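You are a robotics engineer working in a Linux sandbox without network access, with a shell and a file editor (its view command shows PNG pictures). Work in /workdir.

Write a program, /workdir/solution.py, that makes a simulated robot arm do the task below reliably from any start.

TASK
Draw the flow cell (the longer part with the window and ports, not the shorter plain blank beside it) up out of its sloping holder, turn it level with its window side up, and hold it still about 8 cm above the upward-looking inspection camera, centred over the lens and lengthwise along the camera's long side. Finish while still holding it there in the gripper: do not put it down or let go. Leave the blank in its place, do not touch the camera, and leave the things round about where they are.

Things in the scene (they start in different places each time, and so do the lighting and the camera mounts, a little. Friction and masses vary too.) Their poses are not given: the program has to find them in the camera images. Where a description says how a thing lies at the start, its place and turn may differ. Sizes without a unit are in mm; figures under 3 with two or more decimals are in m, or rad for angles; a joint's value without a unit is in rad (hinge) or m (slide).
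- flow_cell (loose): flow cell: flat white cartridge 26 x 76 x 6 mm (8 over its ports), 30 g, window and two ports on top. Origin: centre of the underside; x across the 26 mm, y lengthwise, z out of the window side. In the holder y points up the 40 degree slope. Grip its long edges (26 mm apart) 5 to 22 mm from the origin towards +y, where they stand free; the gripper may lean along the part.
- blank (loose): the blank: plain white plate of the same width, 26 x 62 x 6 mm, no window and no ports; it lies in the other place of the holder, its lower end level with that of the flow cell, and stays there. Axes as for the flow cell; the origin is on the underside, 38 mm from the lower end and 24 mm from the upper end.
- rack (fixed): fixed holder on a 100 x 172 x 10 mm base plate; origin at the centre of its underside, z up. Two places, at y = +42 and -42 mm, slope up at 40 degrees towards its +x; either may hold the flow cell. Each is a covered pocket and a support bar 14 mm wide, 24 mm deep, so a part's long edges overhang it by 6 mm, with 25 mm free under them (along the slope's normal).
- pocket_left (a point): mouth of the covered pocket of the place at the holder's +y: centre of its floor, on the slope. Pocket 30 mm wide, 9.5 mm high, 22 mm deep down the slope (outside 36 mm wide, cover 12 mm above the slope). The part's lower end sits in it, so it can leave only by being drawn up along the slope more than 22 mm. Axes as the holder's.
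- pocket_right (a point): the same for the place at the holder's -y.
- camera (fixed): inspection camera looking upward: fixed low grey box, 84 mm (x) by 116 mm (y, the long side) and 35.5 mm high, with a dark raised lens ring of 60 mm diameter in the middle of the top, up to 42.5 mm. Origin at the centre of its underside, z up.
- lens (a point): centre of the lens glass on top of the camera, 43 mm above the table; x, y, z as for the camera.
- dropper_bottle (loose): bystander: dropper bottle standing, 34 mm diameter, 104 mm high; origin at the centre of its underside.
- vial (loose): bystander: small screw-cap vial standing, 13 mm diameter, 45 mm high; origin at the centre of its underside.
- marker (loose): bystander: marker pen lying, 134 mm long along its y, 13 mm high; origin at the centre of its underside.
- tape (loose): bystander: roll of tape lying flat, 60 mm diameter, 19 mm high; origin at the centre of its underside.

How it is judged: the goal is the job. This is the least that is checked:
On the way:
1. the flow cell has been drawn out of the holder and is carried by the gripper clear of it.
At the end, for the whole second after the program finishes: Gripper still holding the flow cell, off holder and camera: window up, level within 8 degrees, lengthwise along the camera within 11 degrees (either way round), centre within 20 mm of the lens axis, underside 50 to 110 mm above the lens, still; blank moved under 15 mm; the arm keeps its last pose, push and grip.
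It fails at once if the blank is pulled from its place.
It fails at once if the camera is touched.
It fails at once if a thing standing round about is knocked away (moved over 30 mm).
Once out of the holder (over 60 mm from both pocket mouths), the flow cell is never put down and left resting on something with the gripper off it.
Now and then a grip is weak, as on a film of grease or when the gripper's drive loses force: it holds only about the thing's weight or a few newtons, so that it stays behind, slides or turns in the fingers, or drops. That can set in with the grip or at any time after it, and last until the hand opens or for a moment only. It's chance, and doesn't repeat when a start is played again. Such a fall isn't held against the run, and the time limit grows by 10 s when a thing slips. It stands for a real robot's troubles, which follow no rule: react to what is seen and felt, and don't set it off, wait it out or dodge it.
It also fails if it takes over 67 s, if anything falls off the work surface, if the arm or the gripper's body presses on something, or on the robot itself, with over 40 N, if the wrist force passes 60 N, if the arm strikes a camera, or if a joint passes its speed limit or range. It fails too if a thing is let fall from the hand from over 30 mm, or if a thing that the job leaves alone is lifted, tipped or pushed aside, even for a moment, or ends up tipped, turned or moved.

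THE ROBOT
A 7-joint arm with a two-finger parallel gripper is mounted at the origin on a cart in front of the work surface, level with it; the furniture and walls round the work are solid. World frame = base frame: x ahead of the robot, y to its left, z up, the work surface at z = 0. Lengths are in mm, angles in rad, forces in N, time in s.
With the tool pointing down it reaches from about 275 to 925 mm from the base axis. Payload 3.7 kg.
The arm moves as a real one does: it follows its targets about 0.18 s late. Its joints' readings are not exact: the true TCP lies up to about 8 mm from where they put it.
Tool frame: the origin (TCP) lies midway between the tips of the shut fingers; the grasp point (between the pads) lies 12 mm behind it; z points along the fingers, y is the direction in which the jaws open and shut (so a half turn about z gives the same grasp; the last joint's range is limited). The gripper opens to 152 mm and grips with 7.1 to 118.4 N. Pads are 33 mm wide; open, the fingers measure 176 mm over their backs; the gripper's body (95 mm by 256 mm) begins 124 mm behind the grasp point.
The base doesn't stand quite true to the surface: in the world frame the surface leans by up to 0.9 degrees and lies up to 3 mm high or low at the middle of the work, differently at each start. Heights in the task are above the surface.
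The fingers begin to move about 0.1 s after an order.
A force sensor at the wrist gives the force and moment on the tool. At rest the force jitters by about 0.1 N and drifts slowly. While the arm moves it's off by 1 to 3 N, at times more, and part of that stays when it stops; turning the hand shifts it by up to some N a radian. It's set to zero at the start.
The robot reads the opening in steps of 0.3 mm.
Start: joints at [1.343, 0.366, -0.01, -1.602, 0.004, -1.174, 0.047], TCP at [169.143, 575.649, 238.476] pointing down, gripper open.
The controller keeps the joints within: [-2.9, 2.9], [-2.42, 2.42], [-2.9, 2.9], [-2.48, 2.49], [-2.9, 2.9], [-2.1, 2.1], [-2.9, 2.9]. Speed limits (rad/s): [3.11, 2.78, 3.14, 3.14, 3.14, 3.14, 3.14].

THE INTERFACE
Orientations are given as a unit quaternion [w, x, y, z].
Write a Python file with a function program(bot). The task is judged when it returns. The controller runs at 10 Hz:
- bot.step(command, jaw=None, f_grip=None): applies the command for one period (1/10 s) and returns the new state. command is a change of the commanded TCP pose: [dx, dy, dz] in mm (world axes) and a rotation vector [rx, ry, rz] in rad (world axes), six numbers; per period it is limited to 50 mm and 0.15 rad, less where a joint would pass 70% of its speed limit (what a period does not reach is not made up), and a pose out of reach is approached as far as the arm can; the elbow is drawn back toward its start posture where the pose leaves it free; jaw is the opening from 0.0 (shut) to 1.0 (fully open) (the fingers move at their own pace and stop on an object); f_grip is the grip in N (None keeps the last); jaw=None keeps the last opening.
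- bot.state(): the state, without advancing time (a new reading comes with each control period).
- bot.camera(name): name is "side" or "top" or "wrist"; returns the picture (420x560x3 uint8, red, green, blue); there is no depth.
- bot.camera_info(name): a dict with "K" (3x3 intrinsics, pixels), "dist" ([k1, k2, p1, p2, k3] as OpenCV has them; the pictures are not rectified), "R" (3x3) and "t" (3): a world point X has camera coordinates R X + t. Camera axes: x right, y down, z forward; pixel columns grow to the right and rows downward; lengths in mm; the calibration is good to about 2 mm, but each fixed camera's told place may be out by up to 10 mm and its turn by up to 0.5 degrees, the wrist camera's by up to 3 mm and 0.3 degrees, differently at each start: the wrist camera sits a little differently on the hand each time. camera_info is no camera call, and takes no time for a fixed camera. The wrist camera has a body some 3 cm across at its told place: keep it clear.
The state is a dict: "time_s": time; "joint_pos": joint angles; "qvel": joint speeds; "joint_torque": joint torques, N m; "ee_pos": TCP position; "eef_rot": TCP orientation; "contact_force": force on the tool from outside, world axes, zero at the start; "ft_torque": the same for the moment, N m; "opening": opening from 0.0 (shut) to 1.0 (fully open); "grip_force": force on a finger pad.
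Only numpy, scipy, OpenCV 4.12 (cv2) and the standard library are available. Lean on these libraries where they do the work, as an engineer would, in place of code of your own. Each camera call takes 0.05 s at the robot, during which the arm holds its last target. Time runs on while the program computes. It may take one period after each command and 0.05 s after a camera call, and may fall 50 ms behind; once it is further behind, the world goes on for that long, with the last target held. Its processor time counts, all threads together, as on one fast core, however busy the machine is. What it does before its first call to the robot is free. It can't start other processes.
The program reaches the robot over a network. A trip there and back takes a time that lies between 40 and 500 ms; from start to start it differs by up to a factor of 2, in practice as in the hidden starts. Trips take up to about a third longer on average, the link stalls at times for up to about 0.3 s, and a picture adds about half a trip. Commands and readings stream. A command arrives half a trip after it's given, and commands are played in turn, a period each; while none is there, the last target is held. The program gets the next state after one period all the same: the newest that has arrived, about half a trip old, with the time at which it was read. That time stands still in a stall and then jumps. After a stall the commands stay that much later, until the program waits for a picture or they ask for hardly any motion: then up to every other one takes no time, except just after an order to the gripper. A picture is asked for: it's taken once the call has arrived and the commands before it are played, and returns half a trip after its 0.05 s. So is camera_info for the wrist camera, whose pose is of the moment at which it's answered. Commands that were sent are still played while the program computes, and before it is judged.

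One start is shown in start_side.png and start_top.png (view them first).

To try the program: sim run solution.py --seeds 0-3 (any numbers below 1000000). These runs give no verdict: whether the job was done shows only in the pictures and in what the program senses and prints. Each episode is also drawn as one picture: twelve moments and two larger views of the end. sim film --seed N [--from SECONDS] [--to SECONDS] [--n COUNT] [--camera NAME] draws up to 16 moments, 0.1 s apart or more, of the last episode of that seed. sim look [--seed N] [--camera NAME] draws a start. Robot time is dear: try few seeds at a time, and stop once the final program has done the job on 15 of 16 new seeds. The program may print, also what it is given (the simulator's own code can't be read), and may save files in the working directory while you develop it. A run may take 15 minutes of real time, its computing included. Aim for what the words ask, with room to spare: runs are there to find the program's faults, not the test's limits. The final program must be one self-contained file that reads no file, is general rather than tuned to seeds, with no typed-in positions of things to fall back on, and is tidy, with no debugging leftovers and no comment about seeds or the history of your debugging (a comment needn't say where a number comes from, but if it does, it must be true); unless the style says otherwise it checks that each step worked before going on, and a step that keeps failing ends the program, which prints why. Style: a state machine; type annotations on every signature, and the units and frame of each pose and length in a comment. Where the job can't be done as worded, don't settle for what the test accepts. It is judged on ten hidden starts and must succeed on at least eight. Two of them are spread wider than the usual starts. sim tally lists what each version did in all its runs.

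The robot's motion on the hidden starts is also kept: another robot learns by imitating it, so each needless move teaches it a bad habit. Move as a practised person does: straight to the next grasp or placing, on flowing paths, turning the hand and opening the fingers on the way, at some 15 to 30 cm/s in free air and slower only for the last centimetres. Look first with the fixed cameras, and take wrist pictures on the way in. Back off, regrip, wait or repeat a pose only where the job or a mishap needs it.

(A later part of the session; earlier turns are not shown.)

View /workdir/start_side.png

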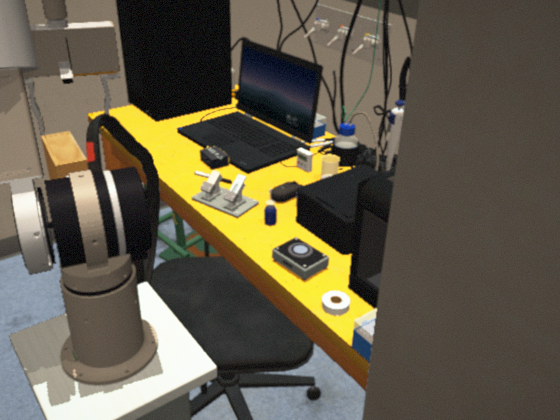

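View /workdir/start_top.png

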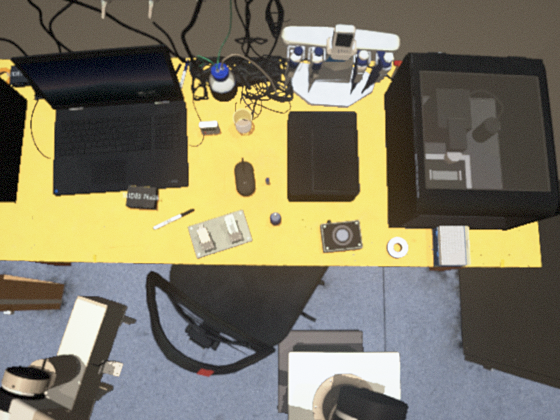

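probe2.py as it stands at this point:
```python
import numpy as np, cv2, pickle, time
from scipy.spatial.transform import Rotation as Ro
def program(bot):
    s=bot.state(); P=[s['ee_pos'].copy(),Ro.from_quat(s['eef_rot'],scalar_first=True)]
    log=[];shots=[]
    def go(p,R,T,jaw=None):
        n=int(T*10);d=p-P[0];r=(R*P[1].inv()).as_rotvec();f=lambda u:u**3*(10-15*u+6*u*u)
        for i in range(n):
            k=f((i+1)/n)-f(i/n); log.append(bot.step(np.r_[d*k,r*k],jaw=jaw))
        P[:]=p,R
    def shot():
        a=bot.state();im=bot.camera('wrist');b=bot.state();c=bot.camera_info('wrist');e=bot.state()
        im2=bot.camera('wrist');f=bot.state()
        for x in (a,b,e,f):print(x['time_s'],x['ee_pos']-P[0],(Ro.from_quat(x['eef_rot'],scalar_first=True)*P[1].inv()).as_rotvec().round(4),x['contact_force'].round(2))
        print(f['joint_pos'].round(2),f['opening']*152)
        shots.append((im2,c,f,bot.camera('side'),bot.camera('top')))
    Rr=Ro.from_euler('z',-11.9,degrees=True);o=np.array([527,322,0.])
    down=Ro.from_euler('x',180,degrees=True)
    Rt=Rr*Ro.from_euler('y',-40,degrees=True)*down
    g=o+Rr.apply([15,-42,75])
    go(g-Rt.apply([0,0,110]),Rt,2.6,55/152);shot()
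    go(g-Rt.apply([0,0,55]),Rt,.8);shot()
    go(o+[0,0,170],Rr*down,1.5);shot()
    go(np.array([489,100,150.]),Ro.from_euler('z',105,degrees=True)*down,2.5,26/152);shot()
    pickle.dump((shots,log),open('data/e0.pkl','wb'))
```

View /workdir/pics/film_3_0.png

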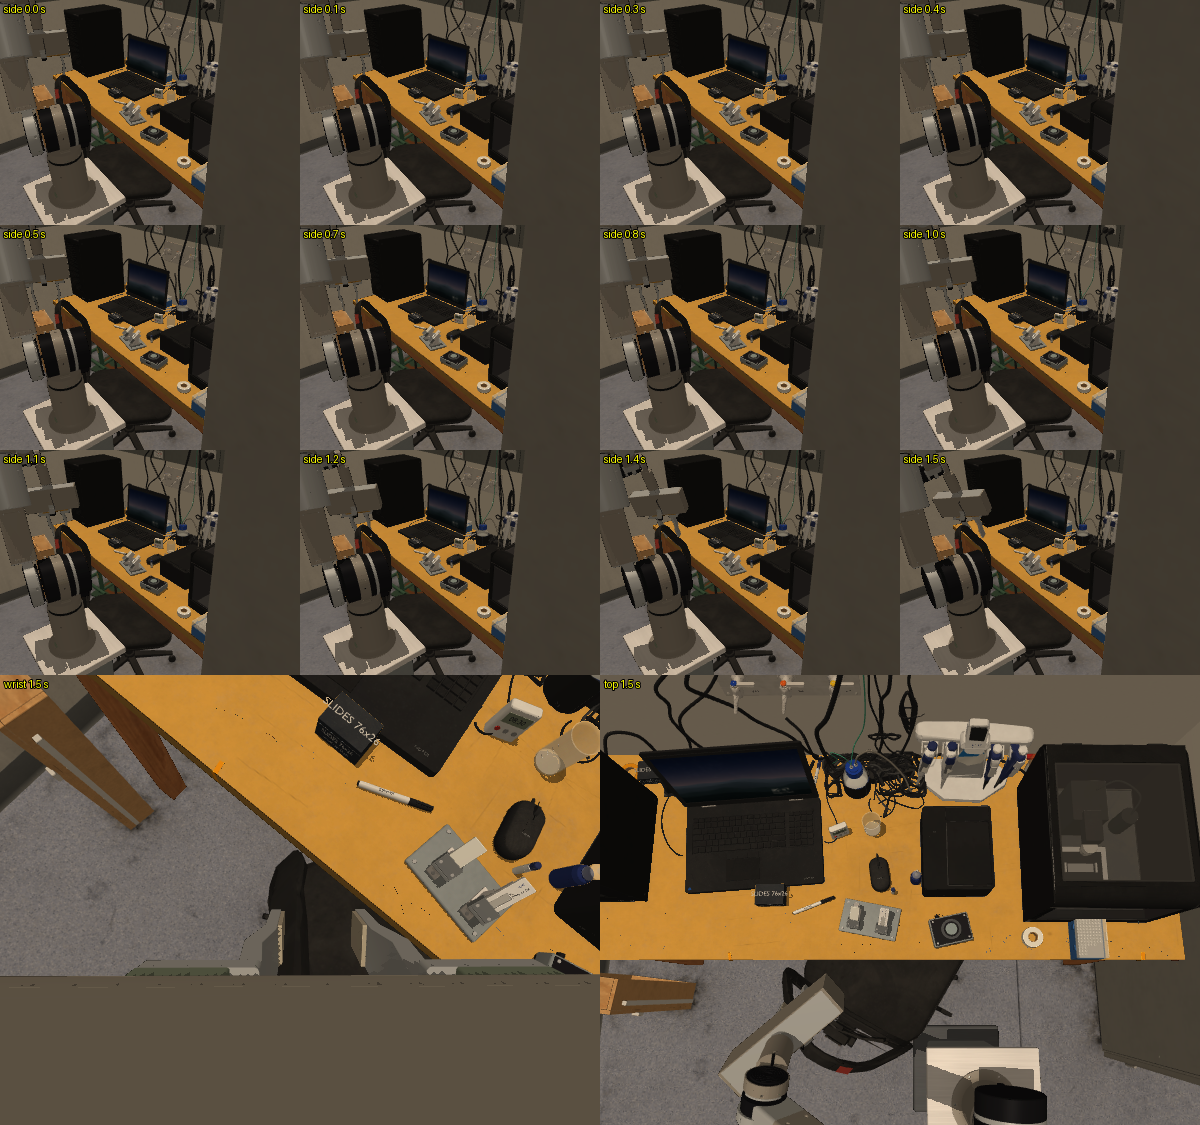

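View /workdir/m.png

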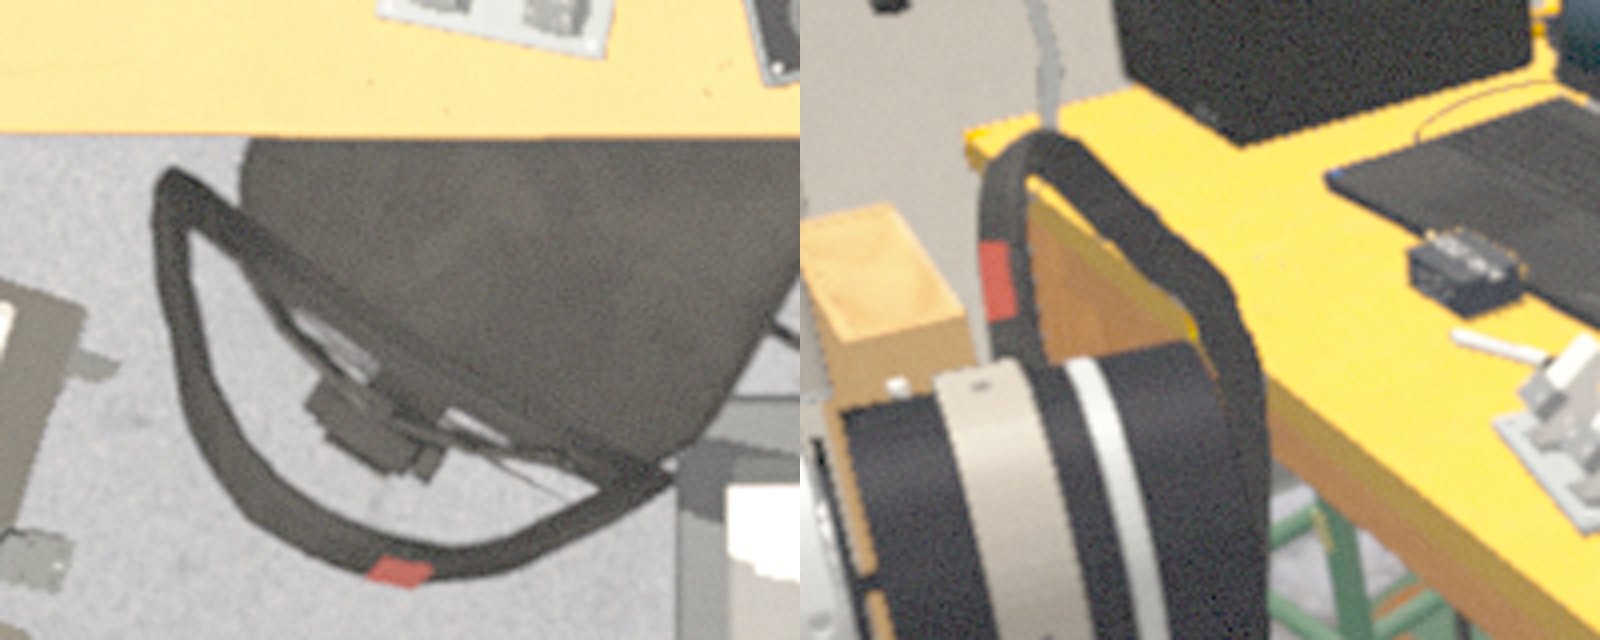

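```bash
cd /workdir; cat > tri.py <<'E'
import pickle,cv2,numpy as np,glob
def ray(c,uv):
    u=cv2.undistortPoints(np.array([[uv]],float),c['K'],c['dist'])[0,0]
    d=c['R'].T@np.r_[u,1];return -c['R'].T@c['t'],d/np.linalg.norm(d)
def tri(*a):
    A=0;b=0;rs=[ray(c,uv) for c,uv in a]
    for o,d in rs: M=np.eye(3)-np.outer(d,d);A=A+M;b=b+M@o
    X=np.linalg.solve(A,b);return X.round(1),[round(np.linalg.norm(np.cross(X-o,d)),1) for o,d in rs]
def atz(c,uv,z):
    o,d=ray(c,uv);return (o+d*(z-o[2])/d[2]).round(1)
if __name__=='__main__':
    d=pickle.load(open(sorted(glob.glob('data/p_*'))[0],'rb'));T=d['top'][1];S=d['side'][1];W=d['wrist'][1]
    print(tri((T,(220,383)),(S,(89.3,160))))
    for p in [(162,290),(163,315),(168,340),(183,365),(250,378),(280,363)]:
        print(p,[atz(T,p,z) for z in (100,200,270)])
    for p in [(100,123),(92,135)]:print([atz(S,p,z) for z in (100,150,200,250)])
    print(tri((T,(162,290)),(S,(100,124))),tri((T,(162,290)),(S,(100,124)),(W,(410,160))))
    cv2.imwrite('m.png',(255*(np.hstack([cv2.resize(d['top'][0][30:270,260:560,::-1],None,fx=3,fy=3),cv2.resize(d['side'][0][100:340,200:500,::-1],None,fx=3,fy=3)])/255)**.5).astype('u1'))
E
python3 tri.py
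```

View /workdir/m.png

```text
(array([131.6, 364.1, 252.3]), [np.float64(3.3), np.float64(3.3)])
(162, 290) [array([353.4, 542.2, 100. ]), array([349.8, 517.1, 200. ]), array([347.3, 499.5, 270. ])]
(163, 315) [array([286.7, 537.3, 100. ]), array([288.4, 512.5, 200. ]), array([289.6, 495.2, 270. ])]
(168, 340) [array([221.1, 521.8, 100. ]), array([228. , 498.3, 200. ]), array([232.9, 481.8, 270. ])]
(183, 365) [array([156.6, 480.1, 100. ]), array([168.6, 459.9, 200. ]), array([177. , 445.8, 270. ])]
(250, 378) [array([123.5, 303. , 100. ]), array([138.2, 296.9, 200. ]), array([148.4, 292.6, 270. ])]
(280, 363) [array([161.4, 224.2, 100. ]), array([173. , 224.3, 200. ]), array([181.2, 224.4, 270. ])]
[array([372.2, 943.8, 100. ]), array([329.2, 820.6, 150. ]), array([286.3, 697.3, 200. ]), array([243.3, 574. , 250. ])]
[array([310.9, 863.5, 100. ]), array([272. , 745.6, 150. ]), array([233.2, 627.8, 200. ]), array([194.4, 509.9, 250. ])]
(array([290.6, 525.4, 255.1]), [np.float64(61.3), np.float64(61.3)]) (array([295.9, 570.7, 218.1]), [np.float64(77.9), np.float64(55.8), np.float64(32.9)])
```

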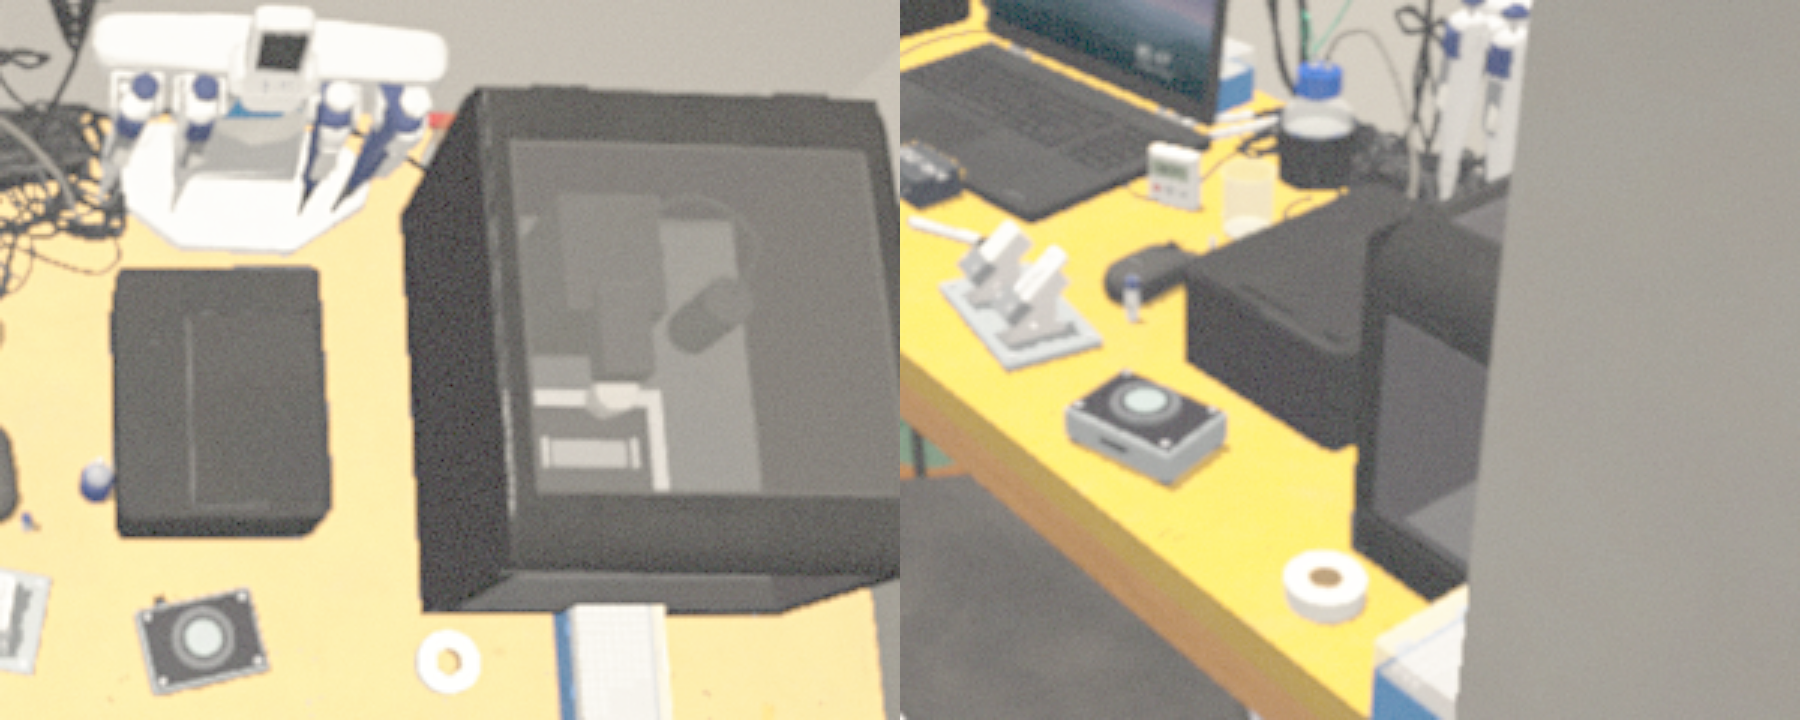

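```bash
cd /workdir; python3 - <<'E'
s=open('probe2.py').read()
a=s.index("    Rt=");b=s.index("    pickle.dump")
s=s[:a]+'''    Rt=Rr*Ro.from_euler('y',-15,degrees=True)*down
    g=o+Rr.apply([15,-42,75])
    go(np.array([190,540,330.]),Ro.from_euler('z',45,degrees=True)*down,1.2,55/152);shot()
    go(np.array([290,420,330.]),Ro.from_euler('z',45,degrees=True)*down,1.2);shot()
    go(np.array([430,340,320.]),Rt,1.2);shot()
    go(g-Rt.apply([0,0,100]),Rt,1.2);shot()
    go(g-Rt.apply([0,0,50]),Rt,.8);shot()
    go(np.array([489,100,150.]),Ro.from_euler('z',105,degrees=True)*Ro.from_euler('y',25,degrees=True)*down,2.5,26/152);shot()
'''+s[b:]
open('probe2.py','w').write(s)
E
sim run probe2.py --seeds 0; python3 -c "
import pickle,cv2,numpy as np
s,l=pickle.load(open('data/e0.pkl','rb'))
w=[cv2.resize(x[0][70:290,150:430,::-1],None,fx=3.4,fy=3.4,interpolation=cv2.INTER_CUBIC) for x in s[2:]]
cv2.imwrite('m.png',np.vstack([np.hstack(w[:2]),np.hstack(w[2:])]))
cv2.imwrite('m2.png',(255*(np.vstack([np.hstack([x[0][...,::-1] for x in s[:3]])]+[np.hstack([x[k][...,::-1] for x in (s[1],s[4],s[5])]) for k in (3,4)])/255)**.7).astype('u1'))"
```

View /workdir/m.png

View /workdir/m2.png

```text
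seed 0: ran (21.54 s)
  peaks (forces smoothed over 0.04 s; joint_speed as a share of its limit): {'wrist_N': 1.63, 'joint_speed': 0.42}
  printed:
    1.0667 [ -3.62104535  10.08616948 -30.25360999] [-0.0038 -0.0026  0.1539] [-0.05  1.55  0.24]
    1.5083 [ 0.76470755  0.32363827 -1.26892439] [-0.0008 -0.002   0.0058] [ 0.62  0.2  -0.18]
    1.775 [0.41360317 0.25209325 0.23622656] [ 0.0001 -0.0014  0.0002] [ 0.27  0.42 -0.15]
    2.2417 [0.30141909 0.36177044 0.69957581] [ 0.0009 -0.0013 -0.0002] [ 0.29  0.04 -0.21]
    [ 1.35  0.28 -0.09 -1.5   0.02 -1.36  0.48] 55.04218258132214
    4.325 [-32.85381666  39.81081797   2.33267299] [ 0.0005 -0.0011  0.0036] [-0.14 -0.37  0.2 ]
    4.7917 [-0.52032031  1.35190385  0.93498877] [ 0.0008 -0.001  -0.0007] [ 0.37 -0.48 -0.3 ]
    5.075 [-0.00067171  0.61949624  0.63222697] [ 0.0008 -0.0009  0.0002] [ 0.25 -0.09 -0.29]
    5.5083 [0.21933469 0.39860169 0.70709959] [ 0.001  -0.0009 -0.0003] [ 0.13 -0.04  0.07]
    [ 1.16  0.18 -0.15 -1.63  0.03 -1.33  0.21] 55.04218258132214
    7.6083 [-41.71814954  24.07732318   5.32476487] [-0.0163  0.0835  0.3016] [ 0.69 -0.81 -1.42]
    8.0583 [-2.07713777  1.56281744  4.45430282] [0.009 0.005 0.022] [ 0.72 -0.39  0.02]
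    8.3167 [ 0.43063074 -0.10107519  1.43168803] [0.0012 0.0027 0.0121] [ 0.41 -0.7   0.29]
    8.75 [ 0.50503214 -0.00269721  0.70302594] [-0.0013  0.0024  0.0125] [ 0.61 -0.46  0.24]
    [ 1.15  0.19 -0.3  -1.73 -0.19 -1.12  1.13] 55.04218258132214
    10.8167 [-25.3132729   21.10074182  52.32254599] [-0.0077 -0.0022  0.0222] [ 0.   -2.59 -0.45]
    11.3083 [0.12095229 0.33780178 2.14021427] [-0.0036  0.001   0.0149] [ 0.27 -0.94 -0.03]
    11.5583 [0.34964429 0.80819899 1.57112843] [-0.001   0.001   0.0147] [ 0.23 -0.69  0.35]
    11.9917 [0.22130006 0.4029567  0.44267926] [-0.0019  0.0025  0.0137] [ 0.69 -0.44  0.24]
    [ 0.93  0.35 -0.28 -1.9  -0.15 -0.74  0.97] 55.04218258132214
    13.6583 [-7.45234258  2.35958229 28.69142939] [-0.0003  0.0028  0.0128] [ 0.24 -0.89  0.39]
    14.1333 [-0.34351637  0.54912267  1.11853917] [-0.0007  0.0033  0.0121] [ 0.51 -0.43  0.  ]
    14.3917 [-0.08125646  0.94335918  0.96992061] [0.0003 0.0025 0.0125] [ 0.37 -0.48  0.25]
    14.8 [0.17606336 0.71998937 1.06374904] [-0.0007  0.0019  0.0137] [ 0.4  -0.58  0.3 ]
    [ 0.89  0.42 -0.26 -1.94 -0.15 -0.63  0.96] 55.04218258132214
    18.1583 [ 2.37238311  8.33995355 -5.68591973] [ 0.0345 -0.0241 -0.1146] [-0.56 -1.35 -0.97]
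    18.6083 [-0.52034638 -1.15733791 -0.06459989] [ 0.0001  0.0035 -0.0135] [-0.63  0.18 -0.15]
    18.8583 [0.03929836 0.37117815 0.65626948] [ 0.0015  0.0013 -0.0076] [-0.38  0.38 -0.29]
    19.275 [0.24248554 0.36151095 0.7579193 ] [ 0.0019  0.0007 -0.0076] [-0.43 -0.   -0.27]
    [ 0.57  0.36  0.02 -2.01 -0.5  -0.99 -0.91] 26.029800629590763
seed 0 drawn, picture: /workdir/pics/film_4_0.png
1 run
```

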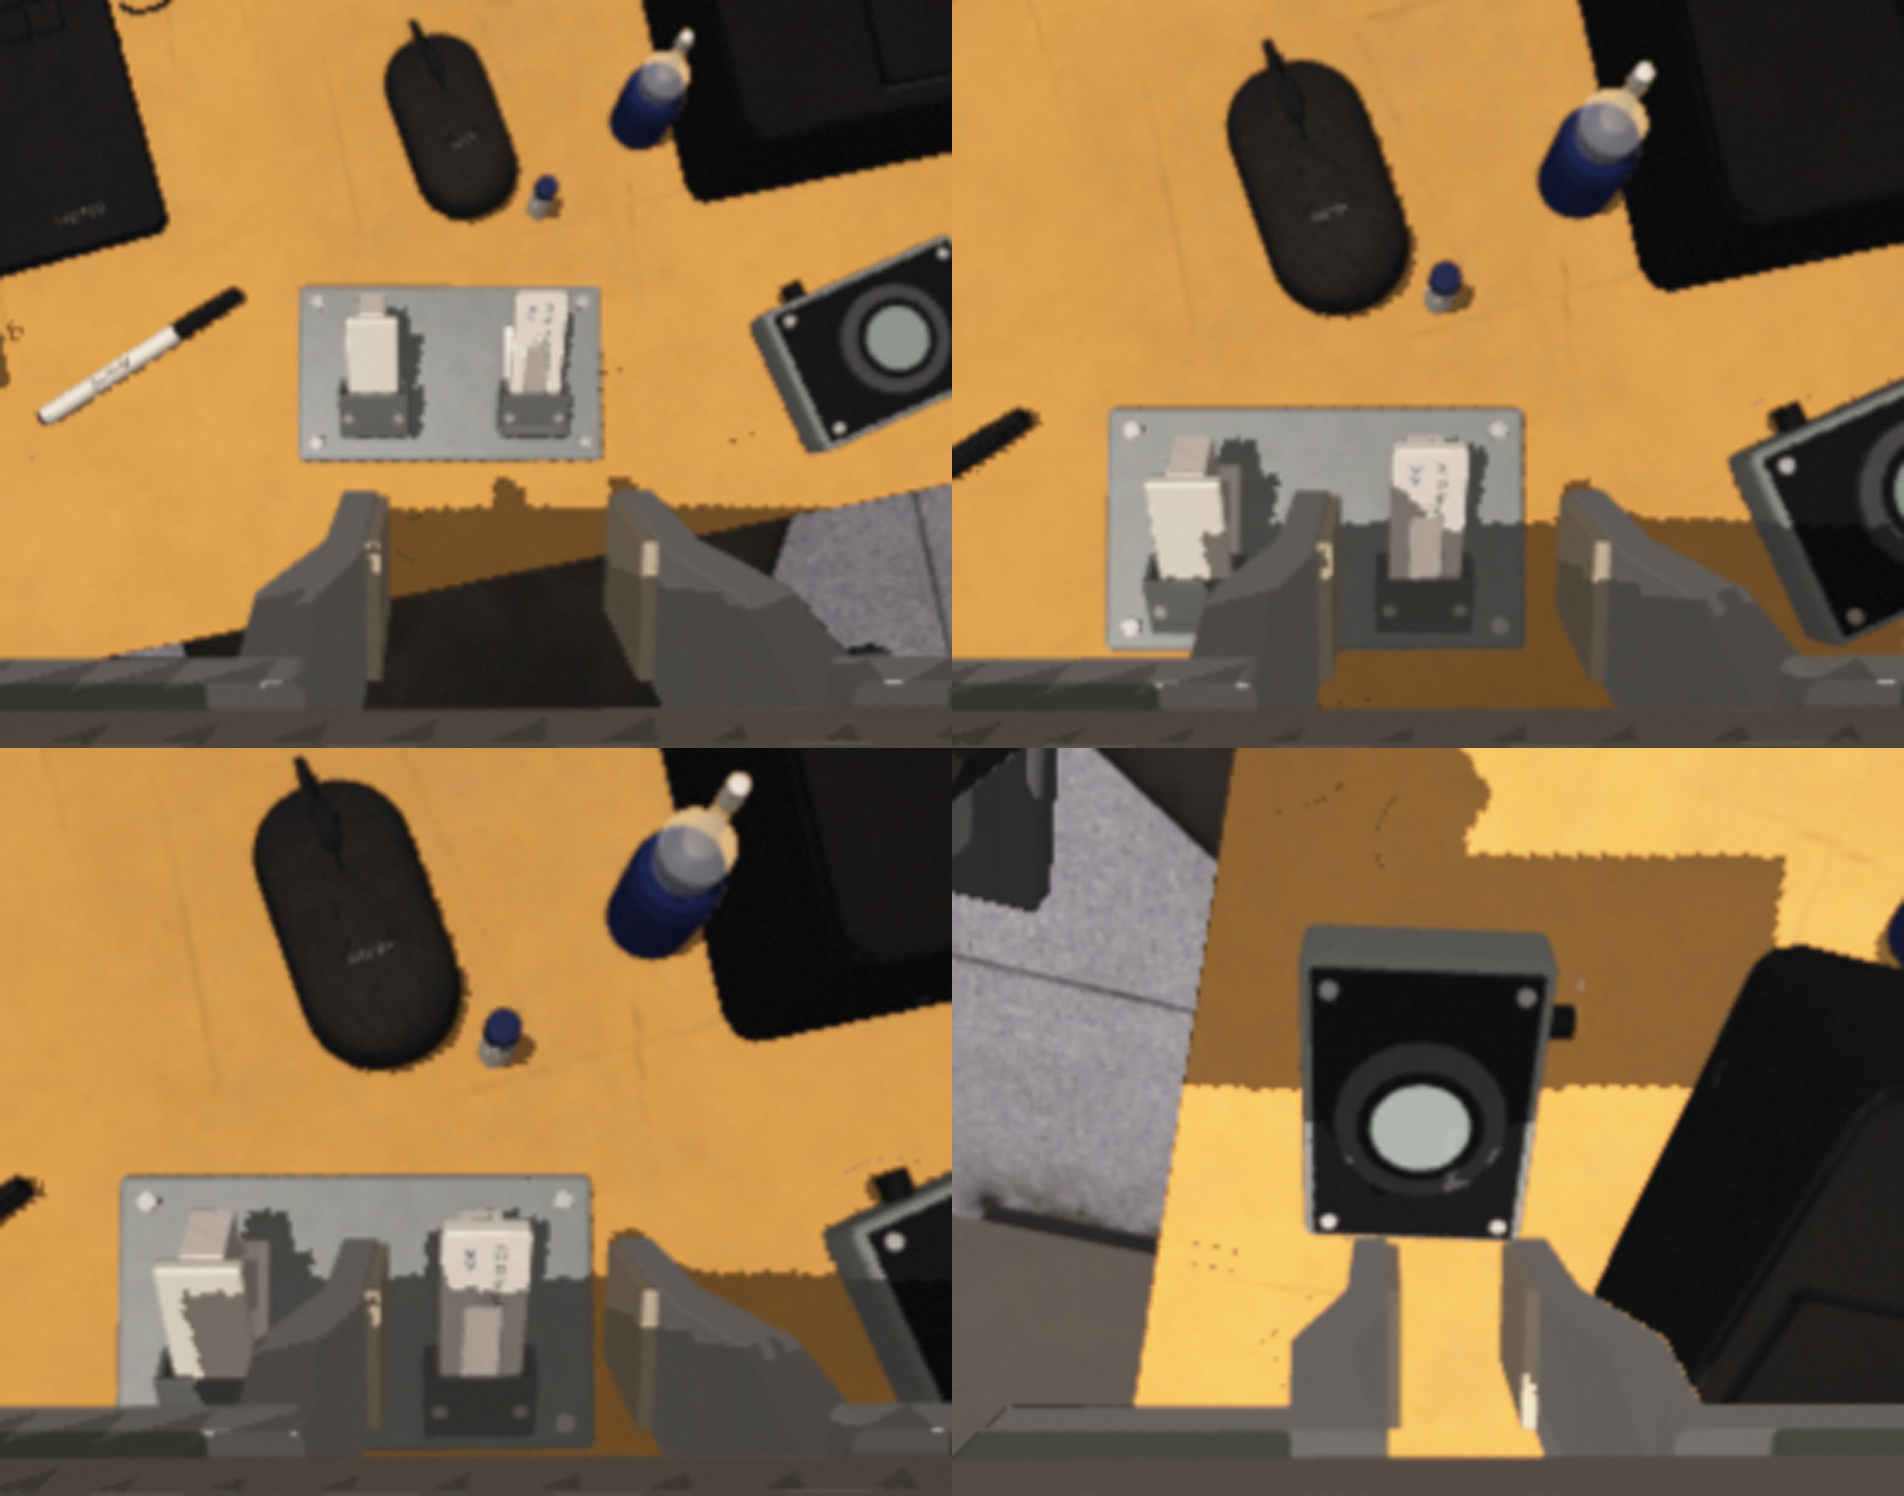

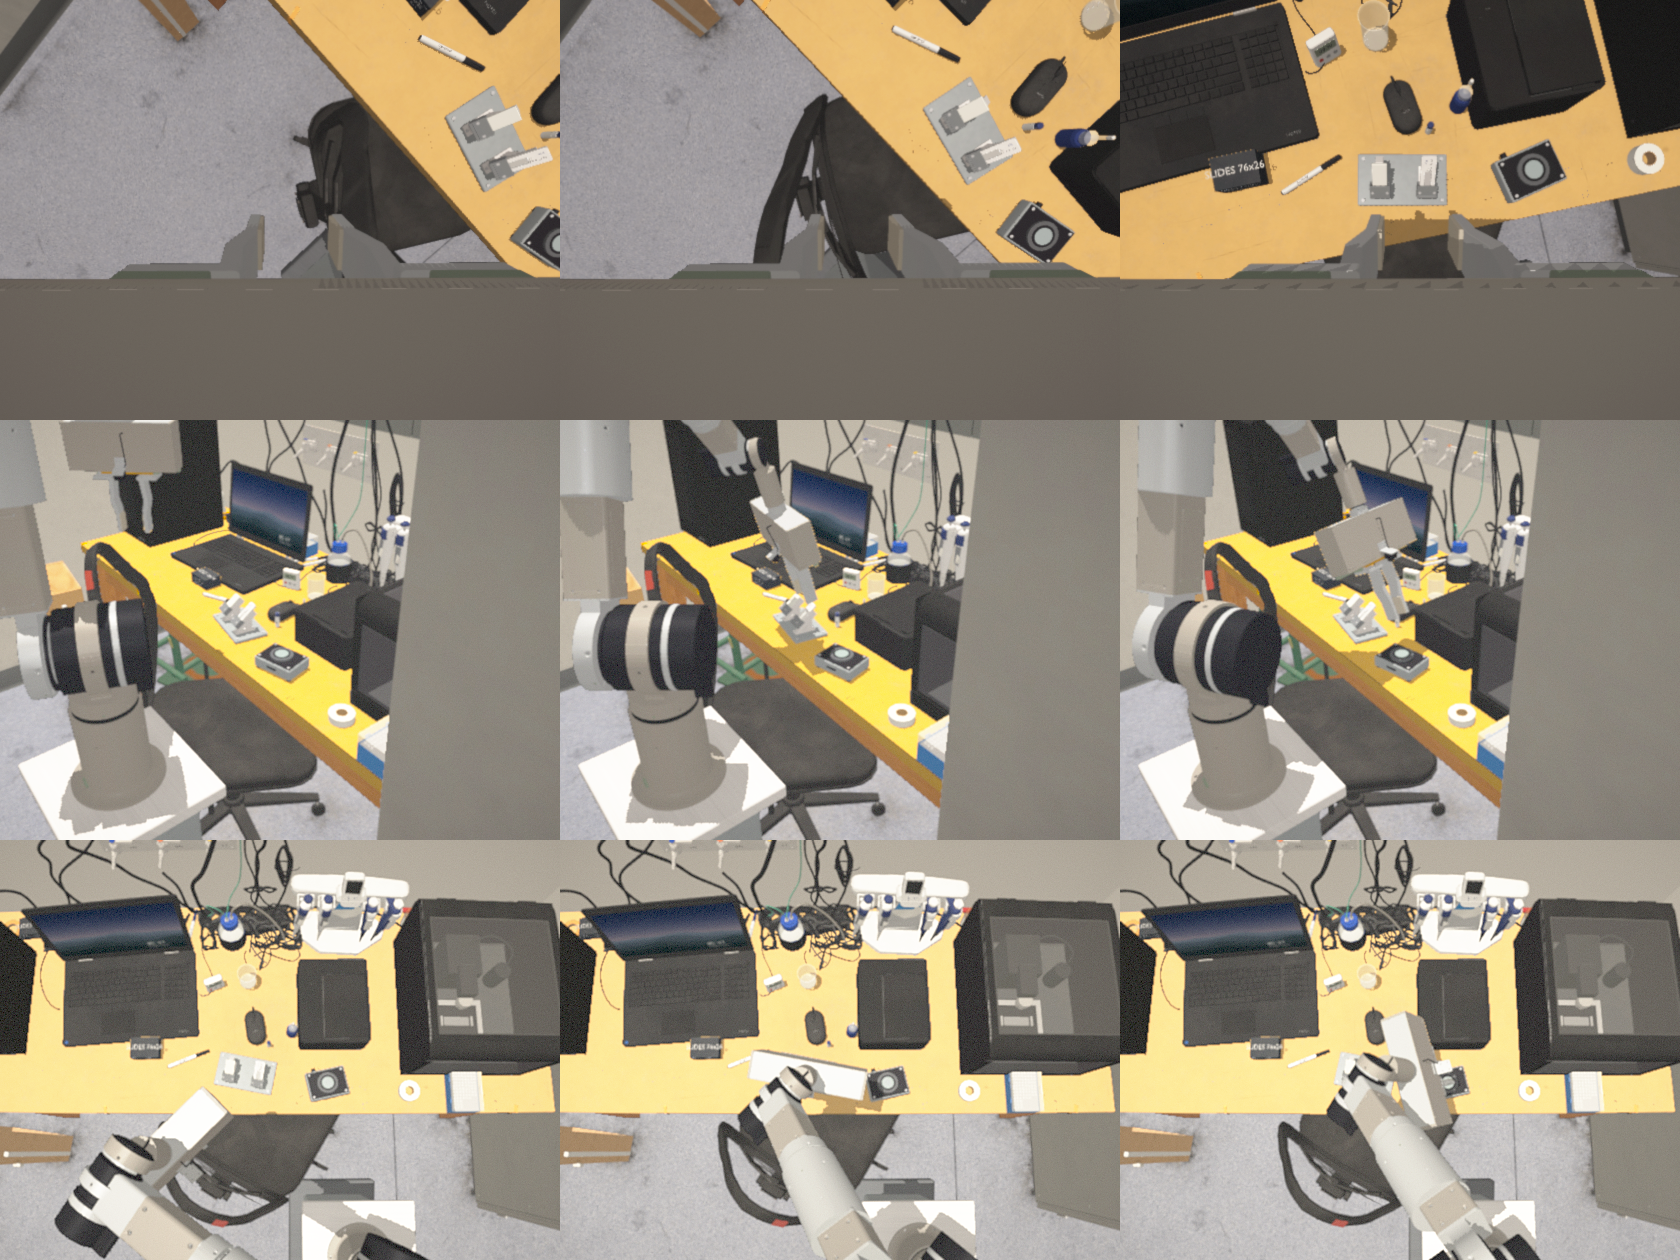

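```bash
cd /workdir; cat > g.py <<'E'
from tri import *
from scipy.spatial.transform import Rotation as Ro
s,l=pickle.load(open('data/e0.pkl','rb'))
C=[x[1] for x in s]
def px(k,x,y):
    ox,oy={2:(0,0),3:(952,0),4:(0,748),5:(952,748)}[k]
    return C[k],((x-ox+.5)/3.4-.5+150,(y-oy+.5)/3.4-.5+70)
sc=[tri(px(2,317,301),px(3,1131,429),px(4,146,1201)),tri(px(2,582,301),px(3,1498,429),px(4,563,1199)),tri(px(2,585,441),px(3,1500,625),px(4,565,1422))]
print(sc)
print('chair',tri((C[0],(352,100)),(C[1],(825-560,96))),tri((C[0],(312,135)),(C[1],(790-560,150))))
def proj(c,P):
    q=P@c['R'].T+c['t']; u=q[...,:2]/q[...,2:]; r=(u**2).sum(-1,keepdims=True)
    return u*(1+c['dist'][0]*r)*c['K'][0,0]+c['K'][:2,2]
ims=[]
for k in (0,1,2,3,4):
    c=proj(C[k],np.array([525,322,35.])); h=[62,62,55,68,75][k]
    im=cv2.getRectSubPix(s[k][0],(2*h+1,2*h+1),(round(c[0]),round(c[1]))); print(k,round(c[0])-h,round(c[1])-h,630/(2*h+1))
    ims.append(cv2.resize(im,(630,630),interpolation=cv2.INTER_CUBIC))
ims.append(cv2.resize(s[2][0][180:306,235:361],(630,630),interpolation=cv2.INTER_CUBIC))
cv2.imwrite('m.png',np.vstack([np.hstack(ims[:3]),np.hstack(ims[3:])])[...,::-1])
E
python3 g.py
```

View /workdir/m.png

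```text
[(array([575.2, 396.6,   9.4]), [np.float64(0.6), np.float64(0.2), np.float64(0.8)]), (array([545.9, 244.6,   7.5]), [np.float64(1.9), np.float64(0.5), np.float64(1.5)]), (array([465.7, 260.8,  14.2]), [np.float64(1.6), np.float64(0.5), np.float64(1.0)])]
chair (array([377.8, 562.3,  28. ]), [np.float64(3.8), np.float64(3.8)]) (array([275.1, 554.8,  38.8]), [np.float64(20.7), np.float64(20.7)])
0 439 78 5.04
1 355 70 5.04
2 231 119 5.675675675675675
3 191 152 4.598540145985401
4 181 156 4.172185430463577
```

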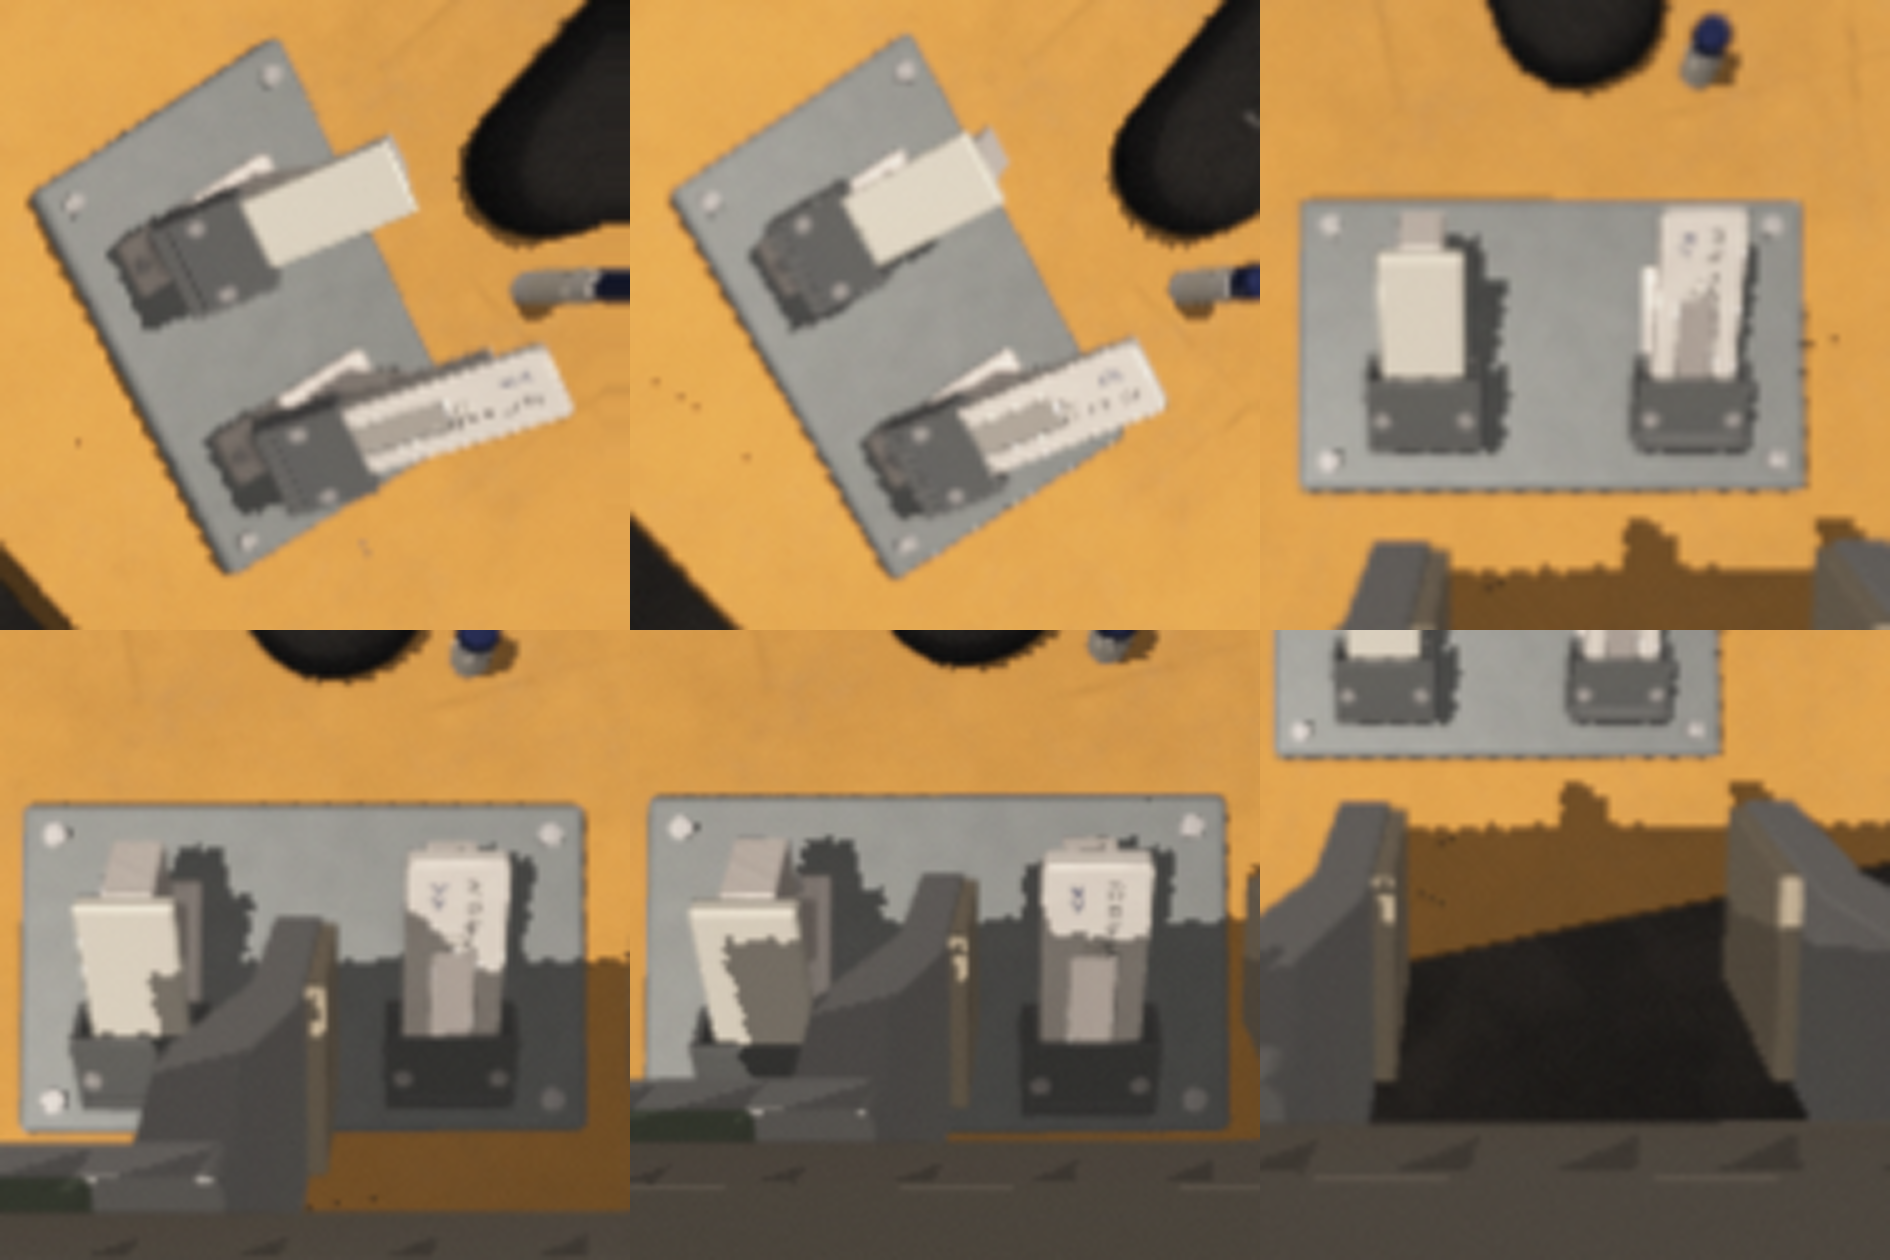

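```bash
cd /workdir; cat > core.py <<'E'
from __future__ import annotations
from dataclasses import dataclass
from typing import Any, Callable
import cv2, numpy as np
from scipy.optimize import least_squares
from scipy.spatial.transform import Rotation
Array=np.ndarray
@dataclass(frozen=True)
class Pose:
    p: Array
    R: Array
    def __matmul__(self,o): return Pose(self.p+self.R@o.p,self.R@o.R)
    def inv(self): return Pose(-self.R.T@self.p,self.R.T)
    def apply(self,P): return np.asarray(P,float)@self.R.T+self.p
def pose(x=0.,y=0.,z=0.,yaw=0.,pitch=0.):
    a,b,c,d=np.cos(yaw),np.sin(yaw),np.cos(pitch),np.sin(pitch)
    return Pose(np.array([x,y,z],float),np.array([[a*c,-b,-a*d],[b*c,a,-b*d],[d,0,c]]))
class View:
    def __init__(s,im,info,eye=None):
        s.K,s.k1=info['K'],info['dist'][0]
        s.eye=eye or Pose(info['t'],info['R']).inv()
        s.rgb=im.astype('f4'); t=s.rgb.sum(2)+12
        s.yellow=(s.rgb[...,0]-s.rgb[...,2])/t; s.light=np.log(t)
    def project(s,P):
        q=(P-s.eye.p)@s.eye.R;u=q[...,:2]/q[...,2:]
        return u*(1+s.k1*(u*u).sum(-1,keepdims=True))*s.K[0,0]+s.K[:2,2]
def sample(im,uv):
    uv=uv.astype('f4');return cv2.remap(im,uv[...,0],uv[...,1],cv2.INTER_LINEAR,borderMode=cv2.BORDER_REPLICATE)
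def box_outline(hx,hy,h,eye,step=4):
    c=np.array([[hx,-hy],[hx,hy],[-hx,hy],[-hx,-hy]]);P=[];T=[]
    for a,b in zip(c,np.roll(c,-1,0)):
        L=np.linalg.norm(b-a);t=(b-a)/L;z=0 if (eye[:2]-a)@[t[1],-t[0]]>0 else h
        for k in np.arange(6,L-5,step):P.append([*(a+t*k),z]);T.append([*t,0])
    return np.array(P),np.array(T)
def fit(v,P,T,place,x0,sig,reach=(8,3,2)):
    x=np.array(x0,float)
    for w in reach:
        F=place(x);uv=v.project(F.apply(P));t=v.project(F.apply(P+T))-uv;t/=np.linalg.norm(t,axis=1)[:,None];n=np.c_[-t[:,1],t[:,0]]
        k=np.arange(-w-1,w+1.1,.5);pr=sample(v.yellow,uv[:,None]+k[:,None]*n[:,None]);g=pr[:,3:]-pr[:,:-3];kk=(k[3:]+k[:-3])/2
        i=g[:,1:-1].argmax(1)+1;r=np.arange(len(i));a,b,c=g[r,i-1],g[r,i],g[r,i+1]
        off=kk[i]+.25*np.clip((a-c)/np.minimum(a-2*b+c,-1e-6),-2,2);ok=b>.08
        tg=uv+off[:,None]*n
        x=least_squares(lambda y:np.r_[((v.project(place(y).apply(P[ok]))-tg[ok])*n[ok]).sum(1),(y-x0)/sig],x,loss='cauchy',f_scale=.5,x_scale=sig).x
    return x,(ok&(abs(off)<1)).mean()
E
cat > g2.py <<'E'
from core import *
from tri import *
np.set_printoptions(precision=2,suppress=True)
s,l=pickle.load(open('data/e0.pkl','rb'))
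C=[];
for k in range(5):
    v=View(s[k][0],s[k][1]);x=np.array([525,322,0,-.2,0,0]);
    def pl(y): return pose(*y[:4])@Pose(np.zeros(3),Rotation.from_rotvec([y[4],y[5],0]).as_matrix())
    for _ in range(2):
        P,T=box_outline(50,86,10,pl(x).inv().apply(v.eye.p))
        x,q=fit(v,P,T,pl,x,np.array([30,30,30,.2,.003,.003]))
    print(x[:3],np.degrees(x[3:]),q)
    E=(pl(x).inv()@v.eye).inv();C.append(dict(s[k][1],R=E.R,t=E.p))
O=[(439,78,5.04,0,0),(355,70,5.04,630,0),(231,119,5.6757,1260,0),(191,152,4.5985,0,630),(181,156,4.1722,630,630)]
def px(k,x,y):
    a,b,c,d,e=O[k];return C[k],((x-d+.5)/c-.5+a,(y-e+.5)/c-.5+b)
print('screw',tri(px(0,271,75),px(1,905,70),px(2,1329,224),px(3,53,833),px(4,679,826)))
print('cell top L',tri(px(0,541,346),px(1,1133,342),px(2,1663,213),px(3,407,861),px(4,1042,863)))
print('cell top R',tri(px(0,574,411),px(1,1164,404),px(2,1747,213),px(3,509,861),px(4,1152,864)))
print('blank top L',tri(px(0,386,138),px(1,967,136),px(2,1378,254),px(3,73,905),px(4,691,909)))
print('blank top R',tri(px(0,416,209),px(1,1001,206),px(2,1463,254),px(3,173,905),px(4,797,909)))
print('cover screw',tri(px(0,297,435),px(1,921,434),px(2,1651,420),px(3,403,1078),px(4,1040,1086)),tri(px(0,328,496),px(1,956,495),px(2,1733,420),px(3,499,1078),px(4,1140,1086)))
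print('mouth mid',tri(px(0,356,441),px(1,974,443),px(2,1694,379),px(3,452,1035),px(4,1091,1041)))
print('window top mid',tri(px(0,446,413),px(1,1058,413),px(2,1697,303),px(3,452,952),px(4,1093,956)))
print('bar end',tri(px(2,1422,212),px(3,137,842),px(4,765,839),px(1,999,143)))
# fingers
v=View(s[2][0],s[2][1]);st=s[2][2];Tc=Pose(st['ee_pos'],Rotation.from_quat(st['eef_rot'],scalar_first=True).as_matrix());E=(Tc.inv()@v.eye).inv();c=dict(s[2][1],R=E.R,t=E.p)
for n,(x,y) in dict(Lout=(1341,803),Lin=(1391,803),Lpad=(1405,810),Rpad=(1730,808),Rin=(1745,803),Rout=(1790,803)).items():
    print(n,atz(c,((x-1260+.5)/5-.5+235,(y-630+.5)/5-.5+180),0))
v=View(s[5][0],s[5][1]);x=np.array([489,85,0,.26])
for _ in range(2):
    P,T=box_outline(42,58,35.5,pose(*x).inv().apply(v.eye.p));x,q=fit(v,P,T,lambda y:pose(*y),x,np.array([30,30,30,.2]))
print(x,q)
E=(pose(*x).inv()@v.eye).inv();c=dict(s[5][1],R=E.R,t=E.p)
f=lambda x,y:((x-952+.5)/3.4-.5+150,(y-748+.5)/3.4-.5+70)
for p in [(1369,1128),(1471,1128),(1420,1084),(1420,1171)]:print(atz(c,f(*p),43))
for p in [(1309,966),(1545,975),(1328,990),(1526,997),(1329,1221),(1497,1227)]:print(atz(c,f(*p),35.5))
E
python3 g2.py
```

```text
[527.43 321.09  -7.96] [-11.72  -0.     1.68] 0.8828125
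[524.04 325.01  -2.18] [-11.18  -0.05   0.13] 0.8984375
[519.6  330.2    4.48] [-11.1    0.01   0.01] 1.0
[519.69 327.47   6.57] [-10.88   0.04  -0.  ] 0.8828125
[519.46 326.88   6.36] [-10.77   0.08  -0.02] 0.8125
screw (array([41. , 76.2, 11.2]), [np.float64(0.5), np.float64(0.3), np.float64(0.4), np.float64(0.3), np.float64(0.2)])
cell top L (array([ 26.5, -31.9,  88.6]), [np.float64(1.0), np.float64(1.0), np.float64(0.7), np.float64(0.6), np.float64(1.0)])
cell top R (array([ 26.4, -56.9,  89. ]), [np.float64(1.1), np.float64(0.6), np.float64(0.7), np.float64(0.3), np.float64(0.4)])
blank top L (array([16.6, 53.2, 78.8]), [np.float64(1.1), np.float64(1.3), np.float64(0.7), np.float64(0.5), np.float64(0.3)])
blank top R (array([16.3, 27.5, 78.3]), [np.float64(0.5), np.float64(1.1), np.float64(0.9), np.float64(0.7), np.float64(0.5)])
cover screw (array([-30.7, -31.1,  48.7]), [np.float64(1.3), np.float64(0.7), np.float64(0.6), np.float64(0.8), np.float64(0.8)]) (array([-30.8, -57.3,  48.9]), [np.float64(1.3), np.float64(0.4), np.float64(0.6), np.float64(0.6), np.float64(0.7)])
mouth mid (array([-18.1, -43.7,  54. ]), [np.float64(0.5), np.float64(0.3), np.float64(0.8), np.float64(0.1), np.float64(0.4)])
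window top mid (array([  3.8, -44.1,  69.6]), [np.float64(0.9), np.float64(1.5), np.float64(0.2), np.float64(1.0), np.float64(0.7)])
bar end (array([34.4, 41. , 58. ]), [np.float64(0.2), np.float64(0.6), np.float64(0.7), np.float64(0.3)])
Lout [ 13.9 -38.2   0. ]
Lin [ 13.9 -29.6   0. ]
Lpad [ 12.7 -27.2   0. ]
Rpad [13.  28.7  0. ]
Rin [13.9 31.3  0. ]
Rout [13.9 39.   0. ]
[488.78  85.83  -0.83   0.22] 0.7282608695652174
[-17.8  -4.6  43. ]
[18.2 -3.3 43. ]
[-0.8 13.8 43. ]
[  1.2 -22.3  43. ]
[-38.9  52.   35.5]
[38.4 51.7 35.5]
[-32.7  43.8  35.5]
[33.1 43.7 35.5]
[-32.4 -52.2  35.5]
[ 33.1 -52.7  35.5]
```

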